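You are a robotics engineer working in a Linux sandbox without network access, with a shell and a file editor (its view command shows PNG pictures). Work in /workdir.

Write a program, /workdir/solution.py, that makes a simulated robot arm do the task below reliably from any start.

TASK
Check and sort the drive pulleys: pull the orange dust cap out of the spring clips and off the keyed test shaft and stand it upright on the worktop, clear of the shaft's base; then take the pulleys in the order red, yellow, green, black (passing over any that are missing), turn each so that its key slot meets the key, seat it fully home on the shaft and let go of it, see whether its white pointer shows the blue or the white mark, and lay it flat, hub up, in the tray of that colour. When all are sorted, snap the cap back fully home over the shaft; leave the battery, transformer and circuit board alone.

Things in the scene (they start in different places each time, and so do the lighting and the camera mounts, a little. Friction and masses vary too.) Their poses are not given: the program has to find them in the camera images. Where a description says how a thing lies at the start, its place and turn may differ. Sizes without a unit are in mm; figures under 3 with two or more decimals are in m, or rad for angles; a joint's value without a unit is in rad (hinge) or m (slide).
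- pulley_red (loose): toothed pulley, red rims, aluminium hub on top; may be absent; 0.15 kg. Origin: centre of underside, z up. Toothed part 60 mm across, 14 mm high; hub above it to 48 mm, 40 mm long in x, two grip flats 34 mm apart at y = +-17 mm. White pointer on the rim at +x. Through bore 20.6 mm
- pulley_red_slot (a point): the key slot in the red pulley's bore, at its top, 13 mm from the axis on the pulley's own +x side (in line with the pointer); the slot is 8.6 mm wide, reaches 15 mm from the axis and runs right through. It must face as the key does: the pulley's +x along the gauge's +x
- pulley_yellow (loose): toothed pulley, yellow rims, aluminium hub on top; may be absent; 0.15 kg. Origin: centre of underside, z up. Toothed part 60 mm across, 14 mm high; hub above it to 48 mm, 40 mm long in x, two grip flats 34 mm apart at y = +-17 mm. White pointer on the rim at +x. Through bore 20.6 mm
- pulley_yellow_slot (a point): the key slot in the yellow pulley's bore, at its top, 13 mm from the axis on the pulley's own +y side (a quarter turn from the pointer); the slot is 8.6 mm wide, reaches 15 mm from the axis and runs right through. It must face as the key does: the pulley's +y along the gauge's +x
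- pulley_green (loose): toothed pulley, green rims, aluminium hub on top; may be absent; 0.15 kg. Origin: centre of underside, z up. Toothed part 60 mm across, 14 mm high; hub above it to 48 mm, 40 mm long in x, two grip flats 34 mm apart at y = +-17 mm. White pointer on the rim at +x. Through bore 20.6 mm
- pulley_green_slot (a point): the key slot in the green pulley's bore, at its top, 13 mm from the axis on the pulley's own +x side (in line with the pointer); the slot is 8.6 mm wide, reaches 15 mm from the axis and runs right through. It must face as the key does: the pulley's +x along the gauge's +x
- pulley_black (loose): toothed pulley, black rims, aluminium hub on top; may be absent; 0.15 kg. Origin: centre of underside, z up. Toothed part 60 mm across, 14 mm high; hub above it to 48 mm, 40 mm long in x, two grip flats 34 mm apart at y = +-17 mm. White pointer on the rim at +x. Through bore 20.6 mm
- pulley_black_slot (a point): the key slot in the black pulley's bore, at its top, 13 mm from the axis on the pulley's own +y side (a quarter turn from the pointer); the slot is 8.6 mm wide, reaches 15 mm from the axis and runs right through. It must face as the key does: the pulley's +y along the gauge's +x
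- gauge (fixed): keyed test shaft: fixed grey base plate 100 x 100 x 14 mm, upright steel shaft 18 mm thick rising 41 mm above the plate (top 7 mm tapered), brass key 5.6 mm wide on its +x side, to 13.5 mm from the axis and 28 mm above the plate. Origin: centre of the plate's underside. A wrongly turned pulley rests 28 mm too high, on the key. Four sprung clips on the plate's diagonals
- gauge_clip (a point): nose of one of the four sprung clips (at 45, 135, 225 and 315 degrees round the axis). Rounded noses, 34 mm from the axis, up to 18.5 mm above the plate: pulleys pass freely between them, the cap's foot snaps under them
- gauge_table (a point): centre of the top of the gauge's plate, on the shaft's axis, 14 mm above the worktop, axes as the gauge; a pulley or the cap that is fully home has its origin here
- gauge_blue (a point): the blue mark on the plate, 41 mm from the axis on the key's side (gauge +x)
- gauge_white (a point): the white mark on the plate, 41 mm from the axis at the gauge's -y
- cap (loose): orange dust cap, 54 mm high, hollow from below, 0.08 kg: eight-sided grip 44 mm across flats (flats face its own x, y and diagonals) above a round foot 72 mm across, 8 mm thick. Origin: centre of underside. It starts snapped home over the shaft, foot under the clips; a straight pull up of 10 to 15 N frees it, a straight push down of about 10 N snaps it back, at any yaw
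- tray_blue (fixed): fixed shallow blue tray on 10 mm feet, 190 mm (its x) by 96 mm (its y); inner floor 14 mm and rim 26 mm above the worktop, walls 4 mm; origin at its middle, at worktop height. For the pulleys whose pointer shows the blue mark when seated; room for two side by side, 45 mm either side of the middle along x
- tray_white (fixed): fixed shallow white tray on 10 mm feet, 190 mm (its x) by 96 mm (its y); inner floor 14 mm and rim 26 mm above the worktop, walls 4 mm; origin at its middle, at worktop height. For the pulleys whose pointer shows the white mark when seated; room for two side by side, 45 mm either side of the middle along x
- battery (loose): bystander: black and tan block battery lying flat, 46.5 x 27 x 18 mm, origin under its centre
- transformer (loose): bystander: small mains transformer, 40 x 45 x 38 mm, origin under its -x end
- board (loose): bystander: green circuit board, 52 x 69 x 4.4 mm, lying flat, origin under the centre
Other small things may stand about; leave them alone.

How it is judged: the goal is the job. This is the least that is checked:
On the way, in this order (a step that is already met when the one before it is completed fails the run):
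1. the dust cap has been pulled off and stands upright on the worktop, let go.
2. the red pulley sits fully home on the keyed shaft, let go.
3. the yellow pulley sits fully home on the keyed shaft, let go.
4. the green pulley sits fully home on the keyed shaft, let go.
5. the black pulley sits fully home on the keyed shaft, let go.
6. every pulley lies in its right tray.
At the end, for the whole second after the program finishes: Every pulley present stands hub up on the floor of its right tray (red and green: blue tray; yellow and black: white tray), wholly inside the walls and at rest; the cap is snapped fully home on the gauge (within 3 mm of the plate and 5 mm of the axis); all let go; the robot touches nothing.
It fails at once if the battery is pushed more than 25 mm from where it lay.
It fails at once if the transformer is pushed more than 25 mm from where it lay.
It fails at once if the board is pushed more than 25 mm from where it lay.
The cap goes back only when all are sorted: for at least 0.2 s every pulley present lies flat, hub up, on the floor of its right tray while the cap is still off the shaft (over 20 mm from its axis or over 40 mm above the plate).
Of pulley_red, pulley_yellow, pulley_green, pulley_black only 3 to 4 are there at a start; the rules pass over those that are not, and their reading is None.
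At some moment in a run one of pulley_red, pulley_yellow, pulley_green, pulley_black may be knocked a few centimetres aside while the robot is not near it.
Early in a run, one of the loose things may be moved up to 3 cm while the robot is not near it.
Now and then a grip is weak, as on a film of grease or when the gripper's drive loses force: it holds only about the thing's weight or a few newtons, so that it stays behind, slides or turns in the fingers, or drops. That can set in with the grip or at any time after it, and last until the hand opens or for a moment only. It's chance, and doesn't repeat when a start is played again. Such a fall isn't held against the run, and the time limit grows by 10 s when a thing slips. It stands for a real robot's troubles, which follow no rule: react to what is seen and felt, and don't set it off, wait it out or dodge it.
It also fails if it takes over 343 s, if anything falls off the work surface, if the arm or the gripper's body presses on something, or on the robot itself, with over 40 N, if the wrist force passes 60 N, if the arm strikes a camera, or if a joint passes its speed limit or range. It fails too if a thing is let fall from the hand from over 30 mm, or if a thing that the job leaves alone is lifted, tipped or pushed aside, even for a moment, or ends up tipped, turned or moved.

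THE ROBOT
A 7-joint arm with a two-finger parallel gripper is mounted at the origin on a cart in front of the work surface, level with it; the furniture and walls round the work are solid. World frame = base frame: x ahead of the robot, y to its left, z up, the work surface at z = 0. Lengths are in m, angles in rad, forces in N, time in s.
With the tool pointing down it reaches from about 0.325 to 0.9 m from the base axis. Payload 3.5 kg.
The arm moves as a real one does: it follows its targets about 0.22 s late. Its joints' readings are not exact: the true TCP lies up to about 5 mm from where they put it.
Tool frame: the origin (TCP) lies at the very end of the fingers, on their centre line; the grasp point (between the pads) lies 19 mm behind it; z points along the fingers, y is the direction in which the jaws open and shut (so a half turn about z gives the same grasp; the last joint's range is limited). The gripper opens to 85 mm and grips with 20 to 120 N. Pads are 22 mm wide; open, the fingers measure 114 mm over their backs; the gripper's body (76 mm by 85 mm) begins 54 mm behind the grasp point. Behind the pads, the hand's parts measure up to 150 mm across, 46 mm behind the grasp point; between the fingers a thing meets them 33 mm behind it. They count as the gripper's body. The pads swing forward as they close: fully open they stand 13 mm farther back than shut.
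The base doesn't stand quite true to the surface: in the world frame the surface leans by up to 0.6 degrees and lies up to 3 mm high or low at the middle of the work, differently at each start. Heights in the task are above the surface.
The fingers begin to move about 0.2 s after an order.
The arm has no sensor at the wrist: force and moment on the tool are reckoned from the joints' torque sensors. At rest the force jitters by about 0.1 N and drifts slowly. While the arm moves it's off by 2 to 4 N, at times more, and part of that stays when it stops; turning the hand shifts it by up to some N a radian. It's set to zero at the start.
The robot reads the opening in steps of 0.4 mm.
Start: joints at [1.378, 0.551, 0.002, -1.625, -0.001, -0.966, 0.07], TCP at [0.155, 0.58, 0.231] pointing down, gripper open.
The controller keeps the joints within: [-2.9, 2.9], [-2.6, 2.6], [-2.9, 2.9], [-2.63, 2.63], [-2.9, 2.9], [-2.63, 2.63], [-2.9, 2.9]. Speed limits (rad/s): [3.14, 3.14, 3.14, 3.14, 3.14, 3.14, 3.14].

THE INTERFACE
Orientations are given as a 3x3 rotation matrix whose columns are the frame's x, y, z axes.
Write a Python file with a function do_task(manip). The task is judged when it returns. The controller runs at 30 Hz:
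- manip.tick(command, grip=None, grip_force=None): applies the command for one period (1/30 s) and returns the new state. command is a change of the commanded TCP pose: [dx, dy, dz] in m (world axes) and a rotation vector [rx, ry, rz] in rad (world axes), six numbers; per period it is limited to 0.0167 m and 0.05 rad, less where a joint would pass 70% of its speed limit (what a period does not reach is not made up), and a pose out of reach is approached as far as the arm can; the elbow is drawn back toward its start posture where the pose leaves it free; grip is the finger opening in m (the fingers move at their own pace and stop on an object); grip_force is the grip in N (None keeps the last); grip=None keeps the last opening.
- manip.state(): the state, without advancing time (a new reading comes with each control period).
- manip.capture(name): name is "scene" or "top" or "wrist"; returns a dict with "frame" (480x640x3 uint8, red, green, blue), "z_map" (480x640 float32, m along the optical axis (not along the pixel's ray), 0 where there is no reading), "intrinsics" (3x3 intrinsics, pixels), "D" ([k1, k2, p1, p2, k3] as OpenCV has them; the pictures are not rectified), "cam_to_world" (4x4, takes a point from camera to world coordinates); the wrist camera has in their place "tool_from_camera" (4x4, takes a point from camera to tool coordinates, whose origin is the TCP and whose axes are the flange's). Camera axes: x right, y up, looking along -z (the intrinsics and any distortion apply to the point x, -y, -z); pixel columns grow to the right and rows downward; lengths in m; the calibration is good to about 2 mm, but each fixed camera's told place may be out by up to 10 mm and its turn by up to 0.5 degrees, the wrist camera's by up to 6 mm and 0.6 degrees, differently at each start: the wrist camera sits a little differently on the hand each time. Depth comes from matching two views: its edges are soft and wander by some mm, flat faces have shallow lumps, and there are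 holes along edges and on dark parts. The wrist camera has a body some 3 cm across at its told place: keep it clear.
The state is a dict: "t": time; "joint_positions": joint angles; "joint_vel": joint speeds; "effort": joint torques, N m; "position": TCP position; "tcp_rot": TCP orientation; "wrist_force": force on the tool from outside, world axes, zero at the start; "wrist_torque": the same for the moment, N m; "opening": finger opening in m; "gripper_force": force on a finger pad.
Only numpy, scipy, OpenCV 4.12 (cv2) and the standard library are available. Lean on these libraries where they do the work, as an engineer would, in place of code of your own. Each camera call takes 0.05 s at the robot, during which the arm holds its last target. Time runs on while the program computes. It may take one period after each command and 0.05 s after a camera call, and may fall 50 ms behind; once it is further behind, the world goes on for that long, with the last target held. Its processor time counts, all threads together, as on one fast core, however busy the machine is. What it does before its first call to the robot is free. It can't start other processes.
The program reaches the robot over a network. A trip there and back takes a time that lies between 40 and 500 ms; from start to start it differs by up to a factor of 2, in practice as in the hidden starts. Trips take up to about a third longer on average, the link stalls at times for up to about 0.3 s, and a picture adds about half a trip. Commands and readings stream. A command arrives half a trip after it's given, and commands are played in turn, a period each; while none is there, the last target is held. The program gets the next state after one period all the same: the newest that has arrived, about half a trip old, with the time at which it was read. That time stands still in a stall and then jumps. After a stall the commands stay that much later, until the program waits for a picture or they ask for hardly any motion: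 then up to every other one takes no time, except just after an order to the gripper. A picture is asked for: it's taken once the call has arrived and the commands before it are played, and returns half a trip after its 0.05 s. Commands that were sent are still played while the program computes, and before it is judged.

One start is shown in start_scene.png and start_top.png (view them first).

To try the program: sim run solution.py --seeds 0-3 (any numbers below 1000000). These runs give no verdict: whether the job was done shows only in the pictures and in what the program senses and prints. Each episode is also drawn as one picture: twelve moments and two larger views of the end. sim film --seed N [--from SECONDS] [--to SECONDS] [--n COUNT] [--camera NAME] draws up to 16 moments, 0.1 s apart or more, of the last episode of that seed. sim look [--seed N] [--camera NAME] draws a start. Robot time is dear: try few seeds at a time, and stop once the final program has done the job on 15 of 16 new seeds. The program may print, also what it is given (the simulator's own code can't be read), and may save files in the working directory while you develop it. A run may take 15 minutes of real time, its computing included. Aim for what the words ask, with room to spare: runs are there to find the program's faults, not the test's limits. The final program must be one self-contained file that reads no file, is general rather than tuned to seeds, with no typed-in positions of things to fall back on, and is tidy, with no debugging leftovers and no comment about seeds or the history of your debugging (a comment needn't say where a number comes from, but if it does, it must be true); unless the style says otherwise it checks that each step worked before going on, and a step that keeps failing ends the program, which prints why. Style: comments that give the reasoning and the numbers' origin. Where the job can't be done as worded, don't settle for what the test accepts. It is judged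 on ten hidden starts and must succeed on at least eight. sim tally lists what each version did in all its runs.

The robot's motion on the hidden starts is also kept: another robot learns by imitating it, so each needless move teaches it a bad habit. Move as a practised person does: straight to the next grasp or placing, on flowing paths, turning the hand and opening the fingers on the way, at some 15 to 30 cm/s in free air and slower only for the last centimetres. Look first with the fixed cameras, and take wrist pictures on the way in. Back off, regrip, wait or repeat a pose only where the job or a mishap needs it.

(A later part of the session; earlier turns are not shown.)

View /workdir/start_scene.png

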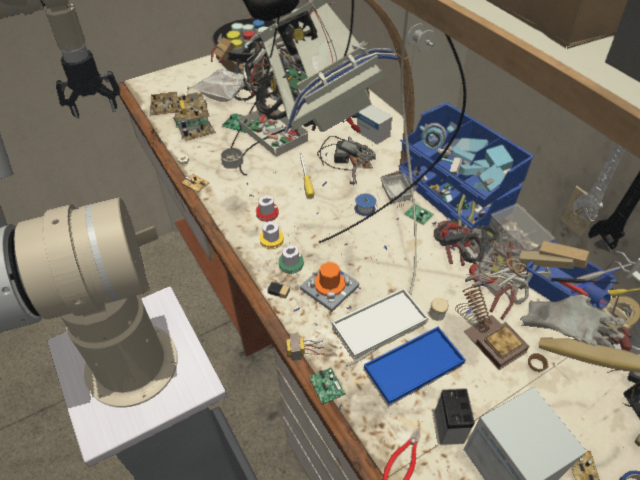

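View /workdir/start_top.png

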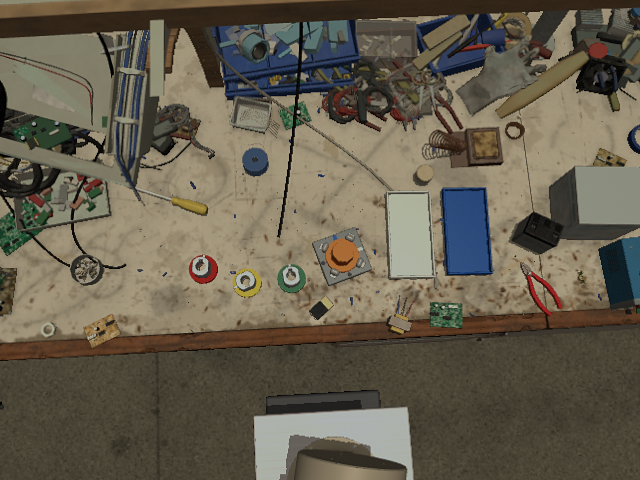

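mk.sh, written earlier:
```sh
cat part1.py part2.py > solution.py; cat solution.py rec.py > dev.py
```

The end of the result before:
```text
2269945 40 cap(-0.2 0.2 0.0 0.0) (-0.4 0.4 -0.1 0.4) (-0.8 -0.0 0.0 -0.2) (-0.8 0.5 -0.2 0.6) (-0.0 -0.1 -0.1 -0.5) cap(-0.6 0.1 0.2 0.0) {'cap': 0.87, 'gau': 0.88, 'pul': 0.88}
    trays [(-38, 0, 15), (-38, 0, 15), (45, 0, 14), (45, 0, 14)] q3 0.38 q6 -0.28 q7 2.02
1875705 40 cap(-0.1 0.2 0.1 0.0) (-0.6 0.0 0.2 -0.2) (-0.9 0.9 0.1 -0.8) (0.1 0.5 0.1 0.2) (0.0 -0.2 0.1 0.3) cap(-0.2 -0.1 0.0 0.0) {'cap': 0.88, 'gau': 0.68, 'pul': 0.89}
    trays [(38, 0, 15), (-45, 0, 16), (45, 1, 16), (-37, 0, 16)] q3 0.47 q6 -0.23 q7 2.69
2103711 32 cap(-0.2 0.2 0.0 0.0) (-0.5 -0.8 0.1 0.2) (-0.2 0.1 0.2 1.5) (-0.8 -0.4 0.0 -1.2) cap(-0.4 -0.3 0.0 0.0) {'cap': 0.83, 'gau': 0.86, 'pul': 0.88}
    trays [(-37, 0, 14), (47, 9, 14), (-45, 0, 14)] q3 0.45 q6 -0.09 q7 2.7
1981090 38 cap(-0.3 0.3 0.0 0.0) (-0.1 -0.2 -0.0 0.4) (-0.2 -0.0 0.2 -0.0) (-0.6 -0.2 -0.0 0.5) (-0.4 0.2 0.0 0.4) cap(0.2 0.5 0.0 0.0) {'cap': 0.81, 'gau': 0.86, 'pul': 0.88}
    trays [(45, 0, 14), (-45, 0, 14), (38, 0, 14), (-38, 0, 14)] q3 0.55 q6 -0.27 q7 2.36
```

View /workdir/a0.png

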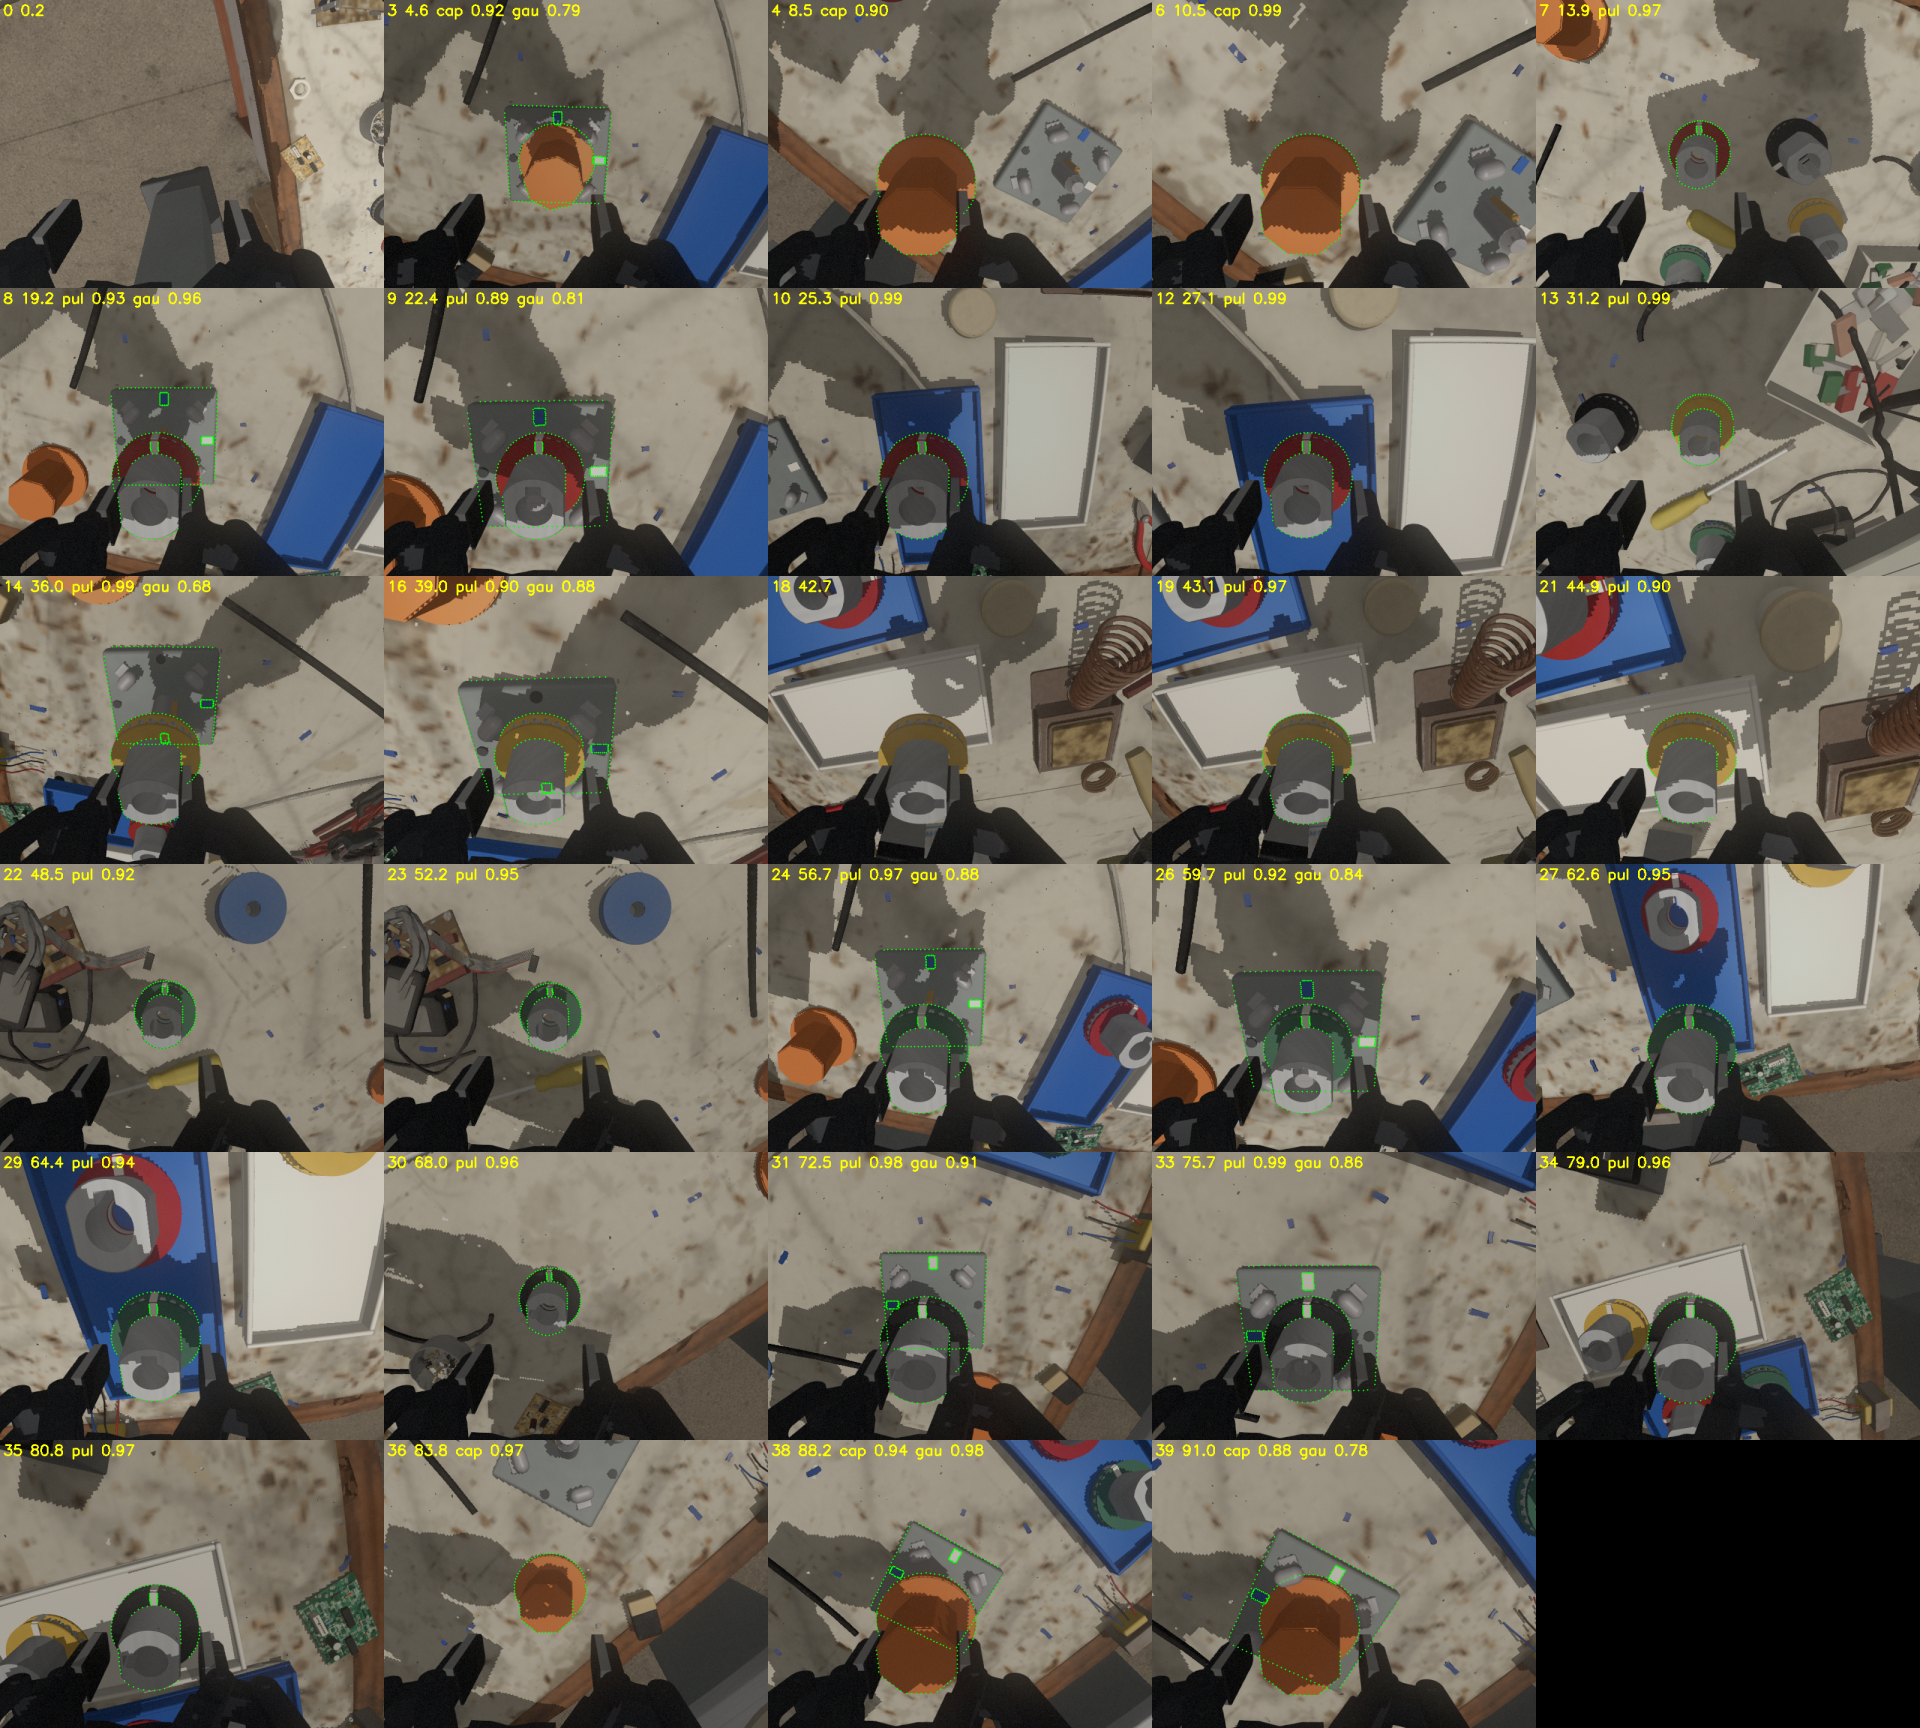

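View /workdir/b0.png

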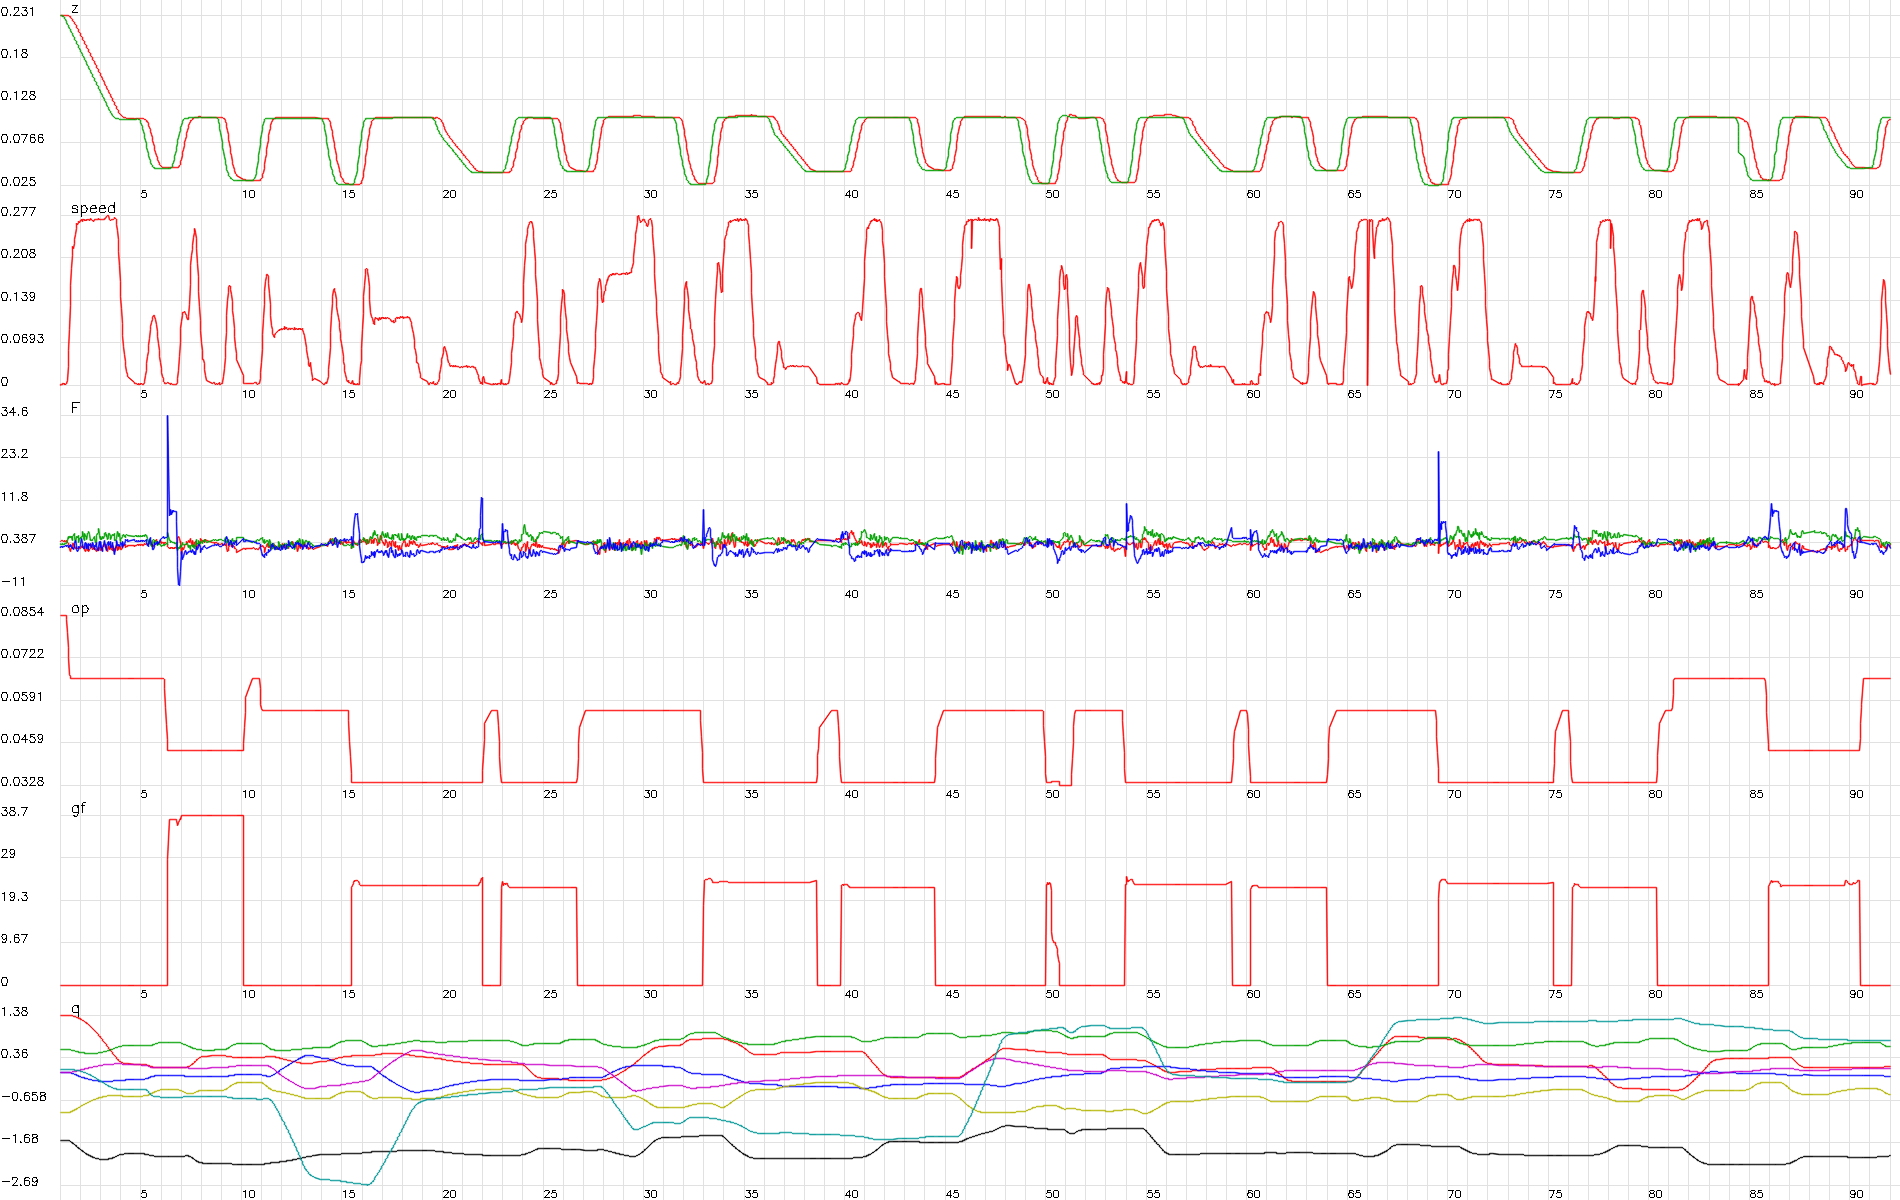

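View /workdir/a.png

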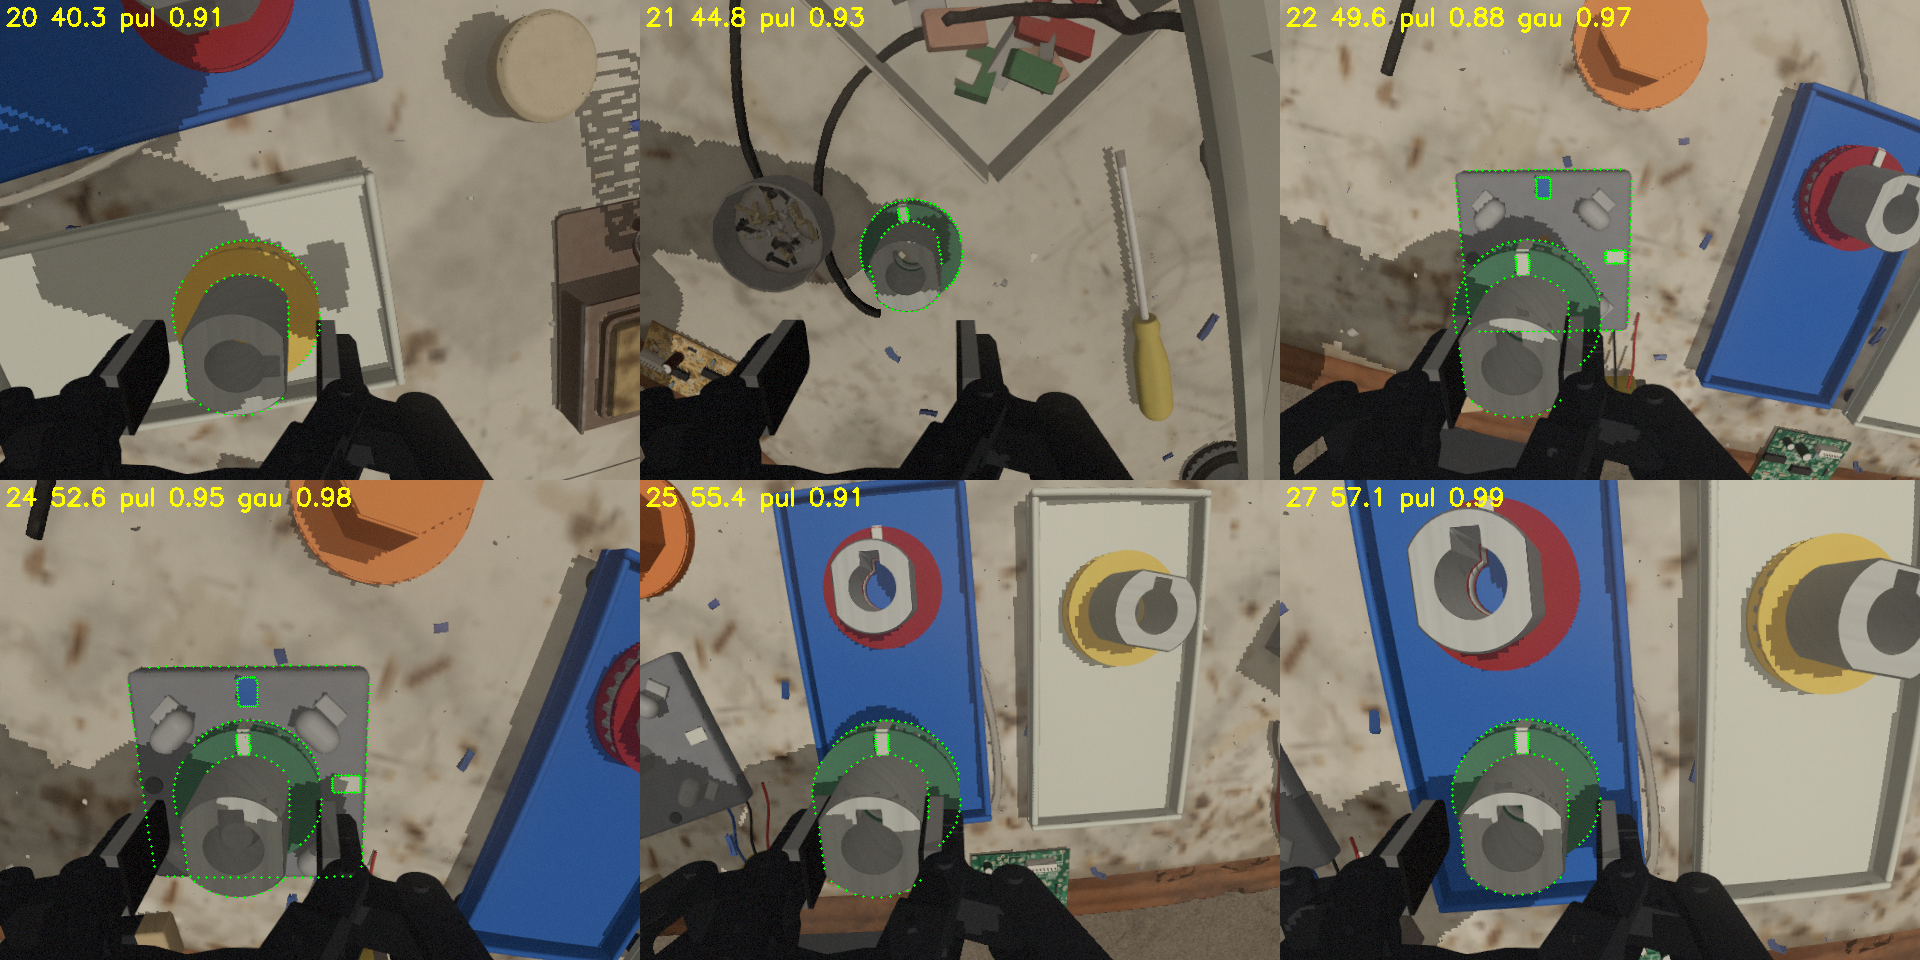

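```bash
cd /workdir && sh mk.sh; wc -l part1.py part2.py; cat -n part1.py
```

```bash
cd /workdir && cat -n part2.py | sed -n 1,380p
```

```bash
cd /workdir && cat -n part2.py | sed -n '381,$p'; cat drop_tail.py; cat rec.py
```

```text
  647 part1.py
  736 part2.py
 1383 total
     1	"""Check and sort the drive pulleys.
     2	
     3	The fixed cameras give the layout to about a centimetre.  Everything finer comes from
     4	one wrist picture on the way in to each grasp or placing.  The bore has only 1.3 mm of
     5	play on the shaft, less than the errors of the arm and of the camera mount, so the held
     6	part and the gauge are measured in the same picture, where those errors cancel.
     7	
     8	Lengths are in m and angles in rad; a pose is a 4x4 matrix.
     9	"""
    10	from collections import namedtuple
    11	
    12	import cv2
    13	import numpy as np
    14	from scipy import ndimage
    15	from scipy.optimize import least_squares
    16	from scipy.spatial import cKDTree
    17	from scipy.spatial.transform import Rotation
    18	
    19	cv2.setNumThreads(1)        # all threads are charged to the program, so more gain nothing
    20	
    21	# ---------------------------------------------------------------- sizes from the task
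    22	# Pulley and cap are both a round foot with a post on it.  post_radius is the mean over
    23	# flats and corners; width is what the jaws close on.
    24	Shape = namedtuple("Shape", "foot_radius foot_height post_radius height width")
    25	PULLEY = Shape(0.030, 0.014, 0.019, 0.048, 0.034)
    26	CAP = Shape(0.036, 0.008, 0.0226, 0.054, 0.044)
    27	HUB_RADIUS, BORE_RADIUS = 0.020, 0.0103
    28	PLATE_HALF, PLATE_HEIGHT, SHAFT_HEIGHT, MARK_RADIUS = 0.050, 0.014, 0.041, 0.041
    29	MARK_ANGLE = {"blue": 0.0, "white": -np.pi / 2}
    30	TRAY_HALF, TRAY_FLOOR, TRAY_RIM, TRAY_WALL, TRAY_SLOT = (0.095, 0.048), 0.014, 0.026, 0.004, 0.045
    31	# Where the key slot is, as an angle from the pointer; in the order of the job.
    32	SLOT_ANGLE = {"red": 0.0, "yellow": np.pi / 2, "green": 0.0, "black": np.pi / 2}
    33	
    34	FLAT, TUMBLED = 0.07, 0.55  # below the first tilt a thing stands flat; above the second it must be righted
    35	UP = np.array([0.0, 0.0, 1.0])
    36	
    37	
    38	def shape_of(name):
    39	    return CAP if name == "cap" else PULLEY
    40	
    41	
    42	# ---------------------------------------------------------------- geometry
    43	def make_pose(position, rotation=np.eye(3)):
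    44	    pose = np.eye(4)
    45	    pose[:3, :3], pose[:3, 3] = rotation, position
    46	    return pose
    47	
    48	
    49	def rot(vector):
    50	    return Rotation.from_rotvec(vector).as_matrix()
    51	
    52	
    53	def upright(position, yaw=0.0):
    54	    return make_pose(position, rot(yaw * UP))
    55	
    56	
    57	def raised(pose, height):
    58	    return make_pose(height * UP) @ pose
    59	
    60	
    61	def apply(pose, points):
    62	    return points @ pose[:3, :3].T + pose[:3, 3]
    63	
    64	
    65	def inv(pose):
    66	    return np.linalg.inv(pose)
    67	
    68	
    69	def wrap(angle, period=2 * np.pi):
    70	    return (angle + period / 2) % period - period / 2
    71	
    72	
    73	def yaw_of(pose):
    74	    """Turn about the vertical that is left when the tilt is taken out."""
    75	    return np.arctan2(pose[1, 0] - pose[0, 1], pose[0, 0] + pose[1, 1])
    76	
    77	
    78	def tilt_of(pose):
    79	    return np.arccos(np.clip(pose[2, 2], -1, 1))
    80	
    81	
    82	def polar(radius, angle, height):
    83	    return np.stack(np.broadcast_arrays(radius * np.cos(angle), radius * np.sin(angle), height), -1)
    84	
    85	
    86	def angles(count):
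    87	    return np.arange(count) * 2 * np.pi / count
    88	
    89	
    90	def line(start, end, count):
    91	    """Edge samples along a straight line: rows of point and tangent."""
    92	    start, end = np.array(start, float), np.array(end, float)
    93	    tangent = (end - start) / np.linalg.norm(end - start)
    94	    return np.hstack([np.linspace(start, end, count), np.tile(tangent, (count, 1))])
    95	
    96	
    97	def arc(radius, angle, height):
    98	    """Edge samples on a circle about the z axis: rows of point and tangent."""
    99	    return np.hstack([polar(radius, angle, height), polar(1.0, angle + np.pi / 2, 0.0)])
   100	
   101	
   102	def behind_post(points, eye, radius, height):
   103	    """Which points a round post on the z axis hides from the eye."""
   104	    sight = (eye - points)[..., :2] * ((height - points[..., 2]) / (eye[2] - points[..., 2]))[..., None]
   105	    along = np.clip(-np.sum(points[..., :2] * sight, -1) / (np.sum(sight ** 2, -1) + 1e-12), 0, 1)
   106	    return np.linalg.norm(points[..., :2] + along[..., None] * sight, axis=-1) < radius
   107	
   108	
   109	# ---------------------------------------------------------------- pictures
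   110	class View:
   111	    """One picture together with the pose of the camera that took it."""
   112	
   113	    _rays = {}
   114	
   115	    def __init__(self, shot, pose):
   116	        self.image = shot["frame"].astype(np.float32)
   117	        self.depth = np.asarray(shot["z_map"], np.float32)
   118	        self.K, self.D = np.asarray(shot["intrinsics"], float), np.asarray(shot["D"], float)
   119	        self.pose = pose
   120	
   121	    @property
   122	    def eye(self):
   123	        return self.pose[:3, 3]
   124	
   125	    def distance(self, points):
   126	        """Distance along the optical axis, as the depth map has it."""
   127	        return (self.eye - points) @ self.pose[:3, 2]
   128	
   129	    def project(self, points):
   130	        local = (points - self.eye) @ self.pose[:3, :3]
   131	        x, y = -local[..., 0] / local[..., 2], local[..., 1] / local[..., 2]
   132	        k1, k2, p1, p2, k3 = self.D
   133	        r2 = x * x + y * y
   134	        gain = 1 + r2 * (k1 + r2 * (k2 + r2 * k3))
   135	        u = x * gain + 2 * p1 * x * y + p2 * (r2 + 2 * x * x)
   136	        v = y * gain + p1 * (r2 + 2 * y * y) + 2 * p2 * x * y
   137	        return np.stack([self.K[0, 0] * u + self.K[0, 2], self.K[1, 1] * v + self.K[1, 2]], -1)
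   138	
   139	    @staticmethod
   140	    def sample(image, pixels, mode=cv2.INTER_LINEAR):
   141	        """Values at pixels of any shape; zero outside the picture."""
   142	        grid = pixels.reshape(pixels.shape[0], -1, 2).astype(np.float32)
   143	        if grid.size == 0:
   144	            return np.zeros(pixels.shape[:-1] + image.shape[2:])
   145	        return cv2.remap(image, grid, None, mode).reshape(pixels.shape[:-1] + image.shape[2:])
   146	
   147	    def colour(self, points):
   148	        return self.sample(self.image, self.project(points))
   149	
   150	    def cloud(self):
   151	        """World point of every second pixel, NaN where there is no depth."""
   152	        key = self.K.tobytes()
   153	        if key not in self._rays:
   154	            rows, cols = self.depth.shape
   155	            pixels = np.stack(np.meshgrid(np.arange(0.0, cols, 2), np.arange(0.0, rows, 2)), -1)
   156	            flat = cv2.undistortPoints(pixels.reshape(-1, 1, 2), self.K, self.D).reshape(pixels.shape)
   157	            self._rays[key] = np.dstack([flat[..., 0], -flat[..., 1], -np.ones(flat.shape[:2])])
   158	        depth = self.depth[::2, ::2]
   159	        return apply(self.pose, self._rays[key] * np.where(depth > 0, depth, np.nan)[..., None])
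   160	
   161	
   162	def hsv(rgb):
   163	    """Hue in degrees, saturation 0..1 and value 0..255 of colours of any shape."""
   164	    rgb = np.asarray(rgb, np.float32)
   165	    return np.moveaxis(cv2.cvtColor(rgb.reshape(-1, 1, 3), cv2.COLOR_RGB2HSV).reshape(rgb.shape), -1, 0)
   166	
   167	
   168	def fit_plane(points):
   169	    """z = a x + b y + c through the bulk of the points; returns (a, b, c)."""
   170	    design = np.c_[points[:, :2], np.ones(len(points))]
   171	    plane = np.array([0.0, 0.0, np.median(points[:, 2])])
   172	    for limit in (0.012, 0.007, 0.004, 0.003):
   173	        near = np.abs(points[:, 2] - design @ plane) < limit
   174	        plane = np.linalg.lstsq(design[near], points[near, 2], rcond=None)[0]
   175	    return plane
   176	
   177	
   178	def camera_shift(view):
   179	    """Correction to the wrist camera's told place, from the fully open fingers.
   180	
   181	    The view is in tool coordinates.  Each pad shows the camera a light metal strip: at
   182	    x = 11 mm (half the pad's width) and symmetric in y.  The 17 mm that its tip stands
   183	    behind the TCP, and the 46.7 mm from the centre line, were measured in wrist pictures.
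   184	    """
   185	    cloud, grey = view.cloud(), view.image[::2, ::2].mean(-1)
   186	    strips = []
   187	    for side in (-1, 1):
   188	        pad = ((np.abs(cloud[..., 2] + 0.033) < 0.011) & (cloud[..., 0] > -0.001)
   189	               & (np.abs(side * cloud[..., 1] - 0.047) < 0.012))
   190	        if pad.sum() < 20:
   191	            return np.zeros(3)
   192	        light = grey > np.mean(np.percentile(grey[pad], (15, 85)))
   193	        strips.append(np.median(cloud[pad & light], axis=0))
   194	    x, y = np.mean(strips, axis=0)[:2]
   195	    # The tip is where the black rubber beside the strips ends.
   196	    z = np.arange(-0.030, -0.005, 0.0002)
   197	    beside = np.array([[(x, y + side * 0.0432, along) for along in z] for side in (-1, 1)])
   198	    brightening = ndimage.gaussian_filter1d(view.colour(beside).mean((0, 2)), 2, order=1)
   199	    return np.array([0.011 - x, -y, -0.017 - z[np.argmax(brightening)]])
   200	
   201	
   202	# ---------------------------------------------------------------- models for fitting
   203	# Each takes the eye in the thing's frame and returns the edges that show from there and
   204	# points on its level faces.  Where a wall faces the eye, its outline is the lower edge.
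   205	def foot_outline(shape, eye):
   206	    angle = angles(72)
   207	    facing = polar(1.0, angle, 0.0) @ eye > shape.foot_radius
   208	    edges = arc(shape.foot_radius, angle, np.where(facing, 0.0, shape.foot_height))
   209	    return edges[~behind_post(edges[:, :3], eye, shape.post_radius + 0.002, shape.height)]
   210	
   211	
   212	def pulley_model(eye):
   213	    half = np.arcsin(PULLEY.width / 2 / HUB_RADIUS)
   214	    ends = np.linspace(-half, half, 14)[1:-1]
   215	    hub = np.vstack([arc(HUB_RADIUS, np.r_[ends, ends + np.pi], 0.0),
   216	                     line((0.008, 0.017, 0), (-0.008, 0.017, 0), 7),
   217	                     line((-0.008, -0.017, 0), (0.008, -0.017, 0), 7)])
   218	    facing = np.sum(np.cross(hub[:, 3:], UP) * (eye - hub[:, :3]), -1) > 0
   219	    hub[:, 2] = np.where(facing, PULLEY.foot_height, PULLEY.height)
   220	    # The pointer measures 5 mm across in wrist pictures.
   221	    pointer = np.vstack([line((0.022, y, 0.0145), (0.028, y, 0.0145), 8) for y in (-0.0025, 0.0025)])
   222	    pointer = pointer[~behind_post(pointer[:, :3], eye, HUB_RADIUS + 0.0005, PULLEY.height)]
   223	    rim = polar(0.025, angles(72), PULLEY.foot_height)
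   224	    rim = rim[~behind_post(rim, eye, HUB_RADIUS + 0.003, PULLEY.height)]
   225	    return (np.vstack([foot_outline(PULLEY, eye), hub, pointer]),
   226	            np.vstack([rim, polar(0.0145, angles(60), PULLEY.height)]))
   227	
   228	
   229	def cap_model(eye):
   230	    flat = line((CAP.width / 2, -0.007, 0), (CAP.width / 2, 0.007, 0), 6)
   231	    grip = np.vstack([(flat.reshape(-1, 3) @ rot(turn * UP).T).reshape(-1, 6) for turn in angles(8)])
   232	    grip = grip[np.sum(np.cross(grip[:, 3:], UP) * (eye - grip[:, :3]), -1) < 0]
   233	    grip[:, 2] = CAP.height
   234	    foot = polar(0.030, angles(72), CAP.foot_height)
   235	    foot = foot[~behind_post(foot, eye, CAP.post_radius + 0.004, CAP.height)]
   236	    top = polar(np.array([[0.008], [0.016]]), angles(30), CAP.height).reshape(-1, 3)
   237	    return np.vstack([foot_outline(CAP, eye), grip]), np.vstack([foot, top])
   238	
   239	
   240	def gauge_model(eye):
   241	    """Origin at the centre of the plate's top.  Marks and bevel as measured in wrist pictures."""
   242	    edges, faces = [], []
   243	    for quarter, turn in enumerate(angles(4)):
   244	        turned = rot(turn * UP)
   245	        facing = turned[:, 0] @ eye > PLATE_HALF
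   246	        x, z = (PLATE_HALF - 0.0003, -0.012) if facing else (PLATE_HALF - 0.0005, -0.001)
   247	        side = [line((x, -0.044, z), (x, 0.044, z), 24)]
   248	        if quarter in (0, 3):
   249	            side += [line((0.036, y, 0.0004), (0.046, y, 0.0004), 8) for y in (-0.004, 0.004)]
   250	            side += [line((r, -0.003, 0.0004), (r, 0.003, 0.0004), 8) for r in (0.035, 0.047)]
   251	        edges.append((np.vstack(side).reshape(-1, 3) @ turned.T).reshape(-1, 6))
   252	        faces.append(np.array([(r, y, 0.0) for r in (0.039, 0.042, 0.045)
   253	                               for y in np.r_[-0.018:-0.006:5j, 0.006:0.018:5j]]) @ turned.T)
   254	    # The worktop round the plate steadies the tilt.
   255	    worktop = polar(np.array([[0.085], [0.100]]), angles(60), -PLATE_HEIGHT).reshape(-1, 3)
   256	    return np.vstack(edges), np.vstack(faces + [worktop])
   257	
   258	
   259	def tray_model(_eye):
   260	    x, y = TRAY_HALF
   261	    corners = [(x, y, TRAY_RIM), (-x, y, TRAY_RIM), (-x, -y, TRAY_RIM), (x, -y, TRAY_RIM)]
   262	    return np.vstack([line(corners[i - 1], corners[i], 22)[1:-1] for i in range(4)]), np.zeros((0, 3))
   263	
   264	
   265	def fit_model(view, pose, model, reaches=(7, 4, 2.5), free=range(6)):
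   266	    """Move a pose until the model's edges and faces lie on those in the picture.
   267	
   268	    Each round looks for colour edges up to `reach` pixels across the model's and takes a
   269	    robust least-squares step in the `free` ones of x, y, z and the three turns.  Depth is
   270	    used only if z is free.  Returns the pose and the share of edges that were matched.
   271	    """
   272	    free, use_depth = list(free), 2 in free
   273	    if use_depth:
   274	        nearest = cv2.erode(np.where(view.depth > 0, view.depth, np.float32(9)), np.ones((5, 5), np.uint8))
   275	    for reach in reaches:
   276	        edges, faces = model(apply(inv(pose), view.eye))
   277	        points, tangents = apply(pose, edges[:, :3]), edges[:, 3:] @ pose[:3, :3].T
   278	        pixels = view.project(points)
   279	        shows = np.all((pixels > 9) & (pixels < np.array(view.depth.shape[::-1]) - 10), -1)
   280	        if use_depth:   # a thing's own wall is at most 14 mm nearer; more is something in front
   281	            shows &= view.sample(nearest, pixels, cv2.INTER_NEAREST) > view.distance(points) - 0.020
   282	        if shows.sum() < 20:
   283	            return pose, 0.0
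   284	        points, tangents, pixels = points[shows], tangents[shows], pixels[shows]
   285	        flow = np.stack([view.project(points + 1e-4 * axis) - pixels for axis in np.eye(3)], -1) / 1e-4
   286	        along = np.einsum("nij,nj->ni", flow, tangents)
   287	        along /= np.linalg.norm(along, axis=-1, keepdims=True)
   288	        across = along[:, ::-1] * (1, -1)
< truncated lines 292-416 >
...he way its top is narrowest."""
   414	    local = apply(inv(pose), points)
   415	    top = local[(np.abs(local[:, 2] - CAP.height) < 0.003) & (np.hypot(local[:, 0], local[:, 1]) < 0.028)]
   416	    if len(top) < 20:
   417	        return pose
   418	    angle = angles(192)
   419	    extent = np.percentile(top @ polar(1.0, angle, 0.0).T, 99, axis=0)
   420	    return pose @ upright((0, 0, 0), angle[np.argmin(extent.reshape(8, -1).sum(0))])
   421	
   422	
   423	def turn_to_marks(view, centre):
   424	    """Pose of the gauge at a known centre: x along the blue mark, with the white one at -y."""
   425	    angle = angles(180)
   426	    colour = view.colour(centre + polar(np.array([[0.041], [0.043], [0.045]]), angle, 0.0)).mean(0) + 20
   427	    score = 0.0
   428	    for mark, signal in (("blue", np.log(colour[:, 2] / colour[:, 0])), ("white", np.log(colour.min(-1)))):
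   429	        signal = ndimage.uniform_filter1d(signal, 5, mode="wrap")
   430	        stripe = signal - np.maximum(np.roll(signal, 7), np.roll(signal, -7))
   431	        score = score + np.roll(stripe.clip(0, 1), -round(MARK_ANGLE[mark] / angle[1])) * (
   432	            2 if mark == "blue" else 1)
   433	    return upright(centre, angle[np.argmax(score)])
   434	
   435	
   436	def within_outline(points, pose, shape, margin, lowest=0.005):
   437	    """Which points lie in the cylinder round the shape; by default not the ground it stands on."""
   438	    local = apply(inv(pose), points)
   439	    return ((np.hypot(local[:, 0], local[:, 1]) < shape.foot_radius + margin)
   440	            & (local[:, 2] > lowest) & (local[:, 2] < shape.height + 2 * margin))
   441	
   442	
   443	def seen_through(view, pose, shape):
   444	    """Whether the camera sees past where the shape's foot or post would be solid."""
   445	    for radius, heights in ((shape.foot_radius - 0.005, [[0.5 * shape.foot_height]]),
   446	                            (shape.post_radius - 0.005, [[0.6 * shape.height], [0.9 * shape.height]])):
   447	        solid = apply(pose, polar(radius, angles(24), np.array(heights)))
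   448	        depth = view.sample(view.depth, view.project(solid), cv2.INTER_NEAREST)
   449	        if np.mean(depth > view.distance(solid) + 0.004) > 0.2:
   450	            return True
   451	    return False
   452	
   453	
   454	def measure(view, points, guess, name):
   455	    """Exact pose of the named thing from a wrist picture and a rough pose, or None."""
   456	    shape, pose = shape_of(name), guess
   457	    for margin in (0.010, 0.004):
   458	        near = points[within_outline(points, pose, shape, margin)]
   459	        if len(near) < 100:
   460	            return None
   461	        pose, share = fit_shape(near, pose, shape)
   462	    if share < 0.6 or seen_through(view, pose, shape):
   463	        return None
   464	    if shape is CAP:
   465	        pose, matched = fit_model(view, turn_to_flats(near, pose), cap_model, (4, 2.5))
   466	    else:
   467	        pose, matched = fit_model(view, turn_to_slot(view, pose, name), pulley_model, (4, 2.5))
   468	    return pose if matched > 0.4 else None
   469	
   470	
   471	def find_below(view, cloud, name, near, worktop):
   472	    """Look for the named thing among all that stands up in a wrist picture, nearest first."""
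   473	    shape, points = shape_of(name), cloud[np.isfinite(cloud[..., 2])]
   474	    labels, _ = ndimage.label(cloud[..., 2] > worktop + 0.035)          # higher than a tray's rim
   475	    blobs = [cloud[labels == label] for label in np.flatnonzero(np.bincount(labels.ravel())[1:] > 120) + 1]
   476	    blobs = sorted(blobs, key=lambda blob: np.linalg.norm((np.median(blob, axis=0) - near)[:2]))[:4]
   477	    for blob in blobs:
   478	        height = np.percentile(blob[:, 2], 90)
   479	        middle = np.percentile(blob[blob[:, 2] > height - 0.008, :2], (2, 98), axis=0).mean(0)
   480	        pose = measure(view, points, make_pose((*middle, height - shape.height)), name)
   481	        if pose is not None and tilt_of(pose) < TUMBLED:
   482	            likeness = colour_shares(view, pose[None, None, :3, 3], pose[:3, :3], shape)
   483	            if likeness[name] > 0.25 and name == max(likeness, key=likeness.get):
   484	                return pose
   485	    pose = find_fallen(view, cloud, name, worktop)
   486	    return pose if pose is None or tilt_of(pose) > TUMBLED else measure(view, points, pose, name)
   487	
   488	
   489	def find_fallen(view, cloud, name, worktop):
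   490	    """Rough pose of the named thing if it leans, lies on its side or is upside down, or None."""
   491	    shape, colours = shape_of(name), view.image[::2, ::2]
   492	    above = cloud[..., 2] > worktop + 0.008
   493	    coloured = has_colour(name, colours, 0.6 * np.median(colours.max(-1)))
   494	    labels, _ = ndimage.label(ndimage.maximum_filter(coloured & (cloud[..., 2] > worktop + 0.02), 3))
   495	    starts = [(np.pi, 0.0)] + [(tilt, turn) for tilt in np.radians([30, 108]) for turn in angles(6)]
   496	    best, most = None, 0.0011       # m^2; half of the least outline that either shape has
   497	    for label in np.argsort(-np.bincount(labels.ravel())[1:])[:3] + 1:
   498	        patch = cloud[(labels == label) & above]        # taken to be part of the foot
   499	        if len(patch) < 60 or np.percentile(patch[:, 2], 97) < worktop + 0.025:
   500	            continue
   501	        top = np.r_[np.percentile(patch[:, :2], (3, 97), axis=0).mean(0), np.percentile(patch[:, 2], 97)]
   502	        around = above & (np.linalg.norm(cloud - top, axis=-1) < 0.08) & (cloud[..., 2] > top[2] - 0.044)
   503	        points, painted = cloud[around], coloured[around]
   504	        point_area = (2 * view.distance(top) / view.K[0, 0]) ** 2
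   505	        for tilt, turn in starts:
   506	            pose = (upright(top - shape.foot_radius * np.sin(tilt) * UP, turn)
   507	                    @ make_pose((0, 0, 0), rot([0, tilt, 0])) @ make_pose(-shape.foot_height * (tilt < 1) * UP))
   508	            for margin in (0.012, 0.004):
   509	                near = within_outline(points, pose, shape, margin, lowest=-margin)
   510	                pose, share = fit_shape(points[near], pose, shape) if near.sum() > 50 else (pose, 0.0)
   511	            area = share * near.sum() * point_area
   512	            if share < 0.7 or area < most or seen_through(view, pose, shape):
   513	                continue
   514	            post = apply(inv(pose), points)[:, 2] > shape.foot_height + 0.004
   515	            foot_painted, post_painted = (painted[near & part].sum() / max((near & part).sum(), 30)
   516	                                          for part in (~post, post))
   517	            if (foot_painted > 0.35 and (post_painted < 0.5 if shape is PULLEY else foot_painted > 0.7)
   518	                    and abs(pose[2, 3] + underside(shape, tilt_of(pose)) - worktop - 0.02) < 0.028):
   519	                best, most = pose, area
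   520	    return best
   521	
   522	
   523	def underside(shape, tilt):
   524	    """Height of a tilted shape's lowest point above its origin."""
   525	    return min(height * np.cos(tilt) - radius * np.sin(tilt) for radius, height in (
   526	        (shape.foot_radius, 0), (shape.foot_radius, shape.foot_height), (shape.post_radius, shape.height)))
   527	
   528	
   529	# ---------------------------------------------------------------- the fixed cameras
   530	def in_reach(points):
   531	    """Within the arm's reach with the tool down, and in front of it."""
   532	    radius = np.hypot(points[..., 0], points[..., 1])
   533	    return (radius > 0.3) & (radius < 0.9) & (points[..., 0] > 0.2)
   534	
   535	
   536	def levelling(view):
   537	    """The motion that puts the worktop, as this camera sees it, at z = 0."""
   538	    cloud = view.cloud()[::2, ::2]
   539	    points = cloud[in_reach(cloud) & (np.abs(cloud[..., 2]) < 0.03)]
   540	    a, b, c = fit_plane(points)
   541	    x, y = np.median(points[:, :2], axis=0)
   542	    return make_pose((x, y, 0)) @ make_pose((0, 0, 0), rot([-b, a, 0])) @ make_pose((-x, -y, -a * x - b * y - c))
   543	
   544	
   545	def spot_things(view, levels):
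   546	    """Rough poses of those things that a levelled fixed camera shows.
   547	
   548	    `levels` gives, by name, the things to look for and how high their undersides are.
   549	    """
   550	    cloud = view.cloud()
   551	    valid = np.isfinite(cloud[..., 2])
   552	    height = (cv2.GaussianBlur(np.where(valid, cloud[..., 2], 0.0), (0, 0), 1.5)
   553	              / (cv2.GaussianBlur(valid.astype(float), (0, 0), 1.5) + 1e-6))
   554	    summits = (height == ndimage.maximum_filter(height, 11)) & (height > 0.024) & (height < 0.10)
   555	    around = np.stack(np.meshgrid(*[np.arange(-0.015, 0.0151, 0.003)] * 2, 0.0), -1).reshape(-1, 1, 3)
   556	    kinds = {(shape_of(name), level) for name, level in levels.items()}
   557	    things, merits = {}, {}
   558	    for row, col in np.argwhere(summits):
   559	        window = np.s_[max(row - 10, 0):row + 11, max(col - 10, 0):col + 11]
   560	        top = cloud[window][valid[window] & (height[window] > 0.75 * height[row, col])]
   561	        if not 8 < len(top) < 170 or not in_reach(top.mean(0)):
   562	            continue
   563	        for shape, level in kinds:
   564	            if not -0.03 < height[row, col] - level - shape.height < 0.015:     # soft depth reads low
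   565	                continue
   566	            ray = top.mean(0) - view.eye
   567	            centre = view.eye + ray * (level + shape.height - view.eye[2]) / ray[2] - shape.height * UP
   568	            likeness = colour_shares(view, centre + around, np.eye(3), shape)
   569	            name = max(likeness, key=lambda key: likeness[key].max())
   570	            if levels.get(name) != level or likeness[name].max() < 0.7:
   571	                continue
   572	            best = likeness[name] > likeness[name].max() - 0.05
   573	            pose, matched = fit_model(view, make_pose(centre + around[best, 0].mean(0)),
   574	                                      cap_model if shape is CAP else pulley_model, (2.5, 1.5), (0, 1))
   575	            # The whole top must be high: a cable above something flat makes a summit too.
   576	            face = view.project(apply(pose, polar(shape.post_radius - 0.0045, angles(24), shape.height)))
   577	            high = np.mean(View.sample(height, face / 2) > level + 0.4 * shape.height)
   578	            merit = (matched + likeness[name].max()) * high
   579	            if merit > merits.get(name, 1.38):
   580	                merits[name], things[name] = merit, pose
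   581	    for name in things.keys() - {"cap"}:
   582	        position, yaw = things[name][:3, 3], pointer_yaw(view, things[name])
   583	        if yaw is None:     # then it is behind the hub
   584	            yaw = np.arctan2(position[1] - view.eye[1], position[0] - view.eye[0])
   585	        things[name] = upright(position, yaw)
   586	    return things
   587	
   588	
   589	class Plan:
   590	    """The worktop seen from straight above, in 4 mm cells, from a levelled fixed camera."""
   591	
   592	    CELL = 0.004
   593	
   594	    def __init__(self, view):
   595	        self.view = view
   596	        x, y = np.meshgrid(np.arange(0.2, 0.9, self.CELL), np.arange(-0.7, 0.7, self.CELL), indexing="ij")
   597	        self.points = np.dstack([x, y, np.zeros_like(x)])
   598	        heights = np.nan_to_num(view.cloud()[..., 2], nan=1.0).astype(np.float32)
   599	        self.heights = cv2.medianBlur(heights, 3)
   600	
   601	    def at(self, level):
   602	        """Colour and measured height along the sight lines through the cells at this level."""
   603	        pixels = self.view.project(self.points + level * UP)
   604	        return View.sample(self.view.image, pixels), View.sample(self.heights, pixels / 2)
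   605	
   606	    def tray(self, name):
   607	        """Pose of the tray of this colour: the best plain, raised rectangle of a tray's size."""
   608	        colour, height = self.at(0.020)
   609	        hue, sat, value = hsv(colour)
   610	        if name == "blue":
   611	            mask = (np.abs(hue - 220) < 25) & (sat > 0.35)
   612	        else:
   613	            mask = (sat < 0.3) & (value > 0.85 * np.median(value[in_reach(self.points) & (np.abs(height) < 0.004)]))
   614	        mask &= (height > 0.008) & (height < 0.035)
   615	        mask = cv2.morphologyEx(mask.astype(np.uint8), cv2.MORPH_OPEN,
   616	                                cv2.getStructuringElement(cv2.MORPH_ELLIPSE, (11, 11)))
   617	        labels, count = ndimage.label(mask)
   618	        best, least = None, 0.04
   619	        for label in range(1, count + 1):
   620	            centre, size, turn = cv2.minAreaRect(self.points[labels == label][:, :2].astype(np.float32))
   621	            misfit = np.abs(np.sort(size)[::-1] - 2 * np.array(TRAY_HALF)).max()
   622	            if misfit < least:
   623	                best, least = upright((*centre, 0), np.radians(turn + 90 * (size[1] > size[0]))), misfit
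   624	        return None if best is None else fit_model(self.view, best, tray_model, (4, 3, 2), (0, 1, 5))[0]
   625	
   626	    def room(self):
   627	        """Distance from each cell to the nearest thing, and to the nearest speck of litter."""
   628	        colour, height = self.at(0.0)
   629	        raised_up = np.abs(cv2.blur(height, (3, 3))) > 0.006
   630	        bare = np.median(colour[in_reach(self.points) & ~raised_up], axis=0)
   631	        ratio = np.log((colour + 10) / (bare + 10))
   632	        # Flat things (the board, wires) do not show in depth, but are dark or of another hue.
   633	        odd = (ratio.mean(-1) < -0.6) | (ratio[..., 1:].max(-1) - ratio[..., 0] > 0.25)
   634	        labels, _ = ndimage.label(odd, np.ones((3, 3)))
   635	        big = odd & (np.bincount(labels.ravel())[labels] > 12)
   636	        return [self.CELL * ndimage.distance_transform_edt(~mask) for mask in (raised_up | big, odd)]
   637	
   638	    def tall_things(self):
   639	        """Search tree of all that is higher than the loose things, filled in down to their height."""
   640	        cloud = self.view.cloud()
   641	        # Depth smears across edges, which would put points in thin air.
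   642	        smooth = cv2.morphologyEx(self.heights, cv2.MORPH_GRADIENT, np.ones((3, 3), np.uint8)) < 0.06
   643	        # The robot's own cart and shoulder are nearer than x = 0.33; the shelf is above 0.5 m.
   644	        tops = cloud[smooth & (np.abs(cloud[..., 2] - self.heights) < 0.02) & (cloud[..., 0] > 0.33)
   645	                     & (cloud[..., 2] > 0.085) & (cloud[..., 2] < 0.5)]
   646	        filled = np.vstack([tops] + [tops[tops[:, 2] > z] * (1, 1, 0) + z * UP for z in np.arange(0.08, 0.5, 0.02)])
   647	        return cKDTree(np.unique(np.round(filled / 0.008), axis=0) * 0.008)
```

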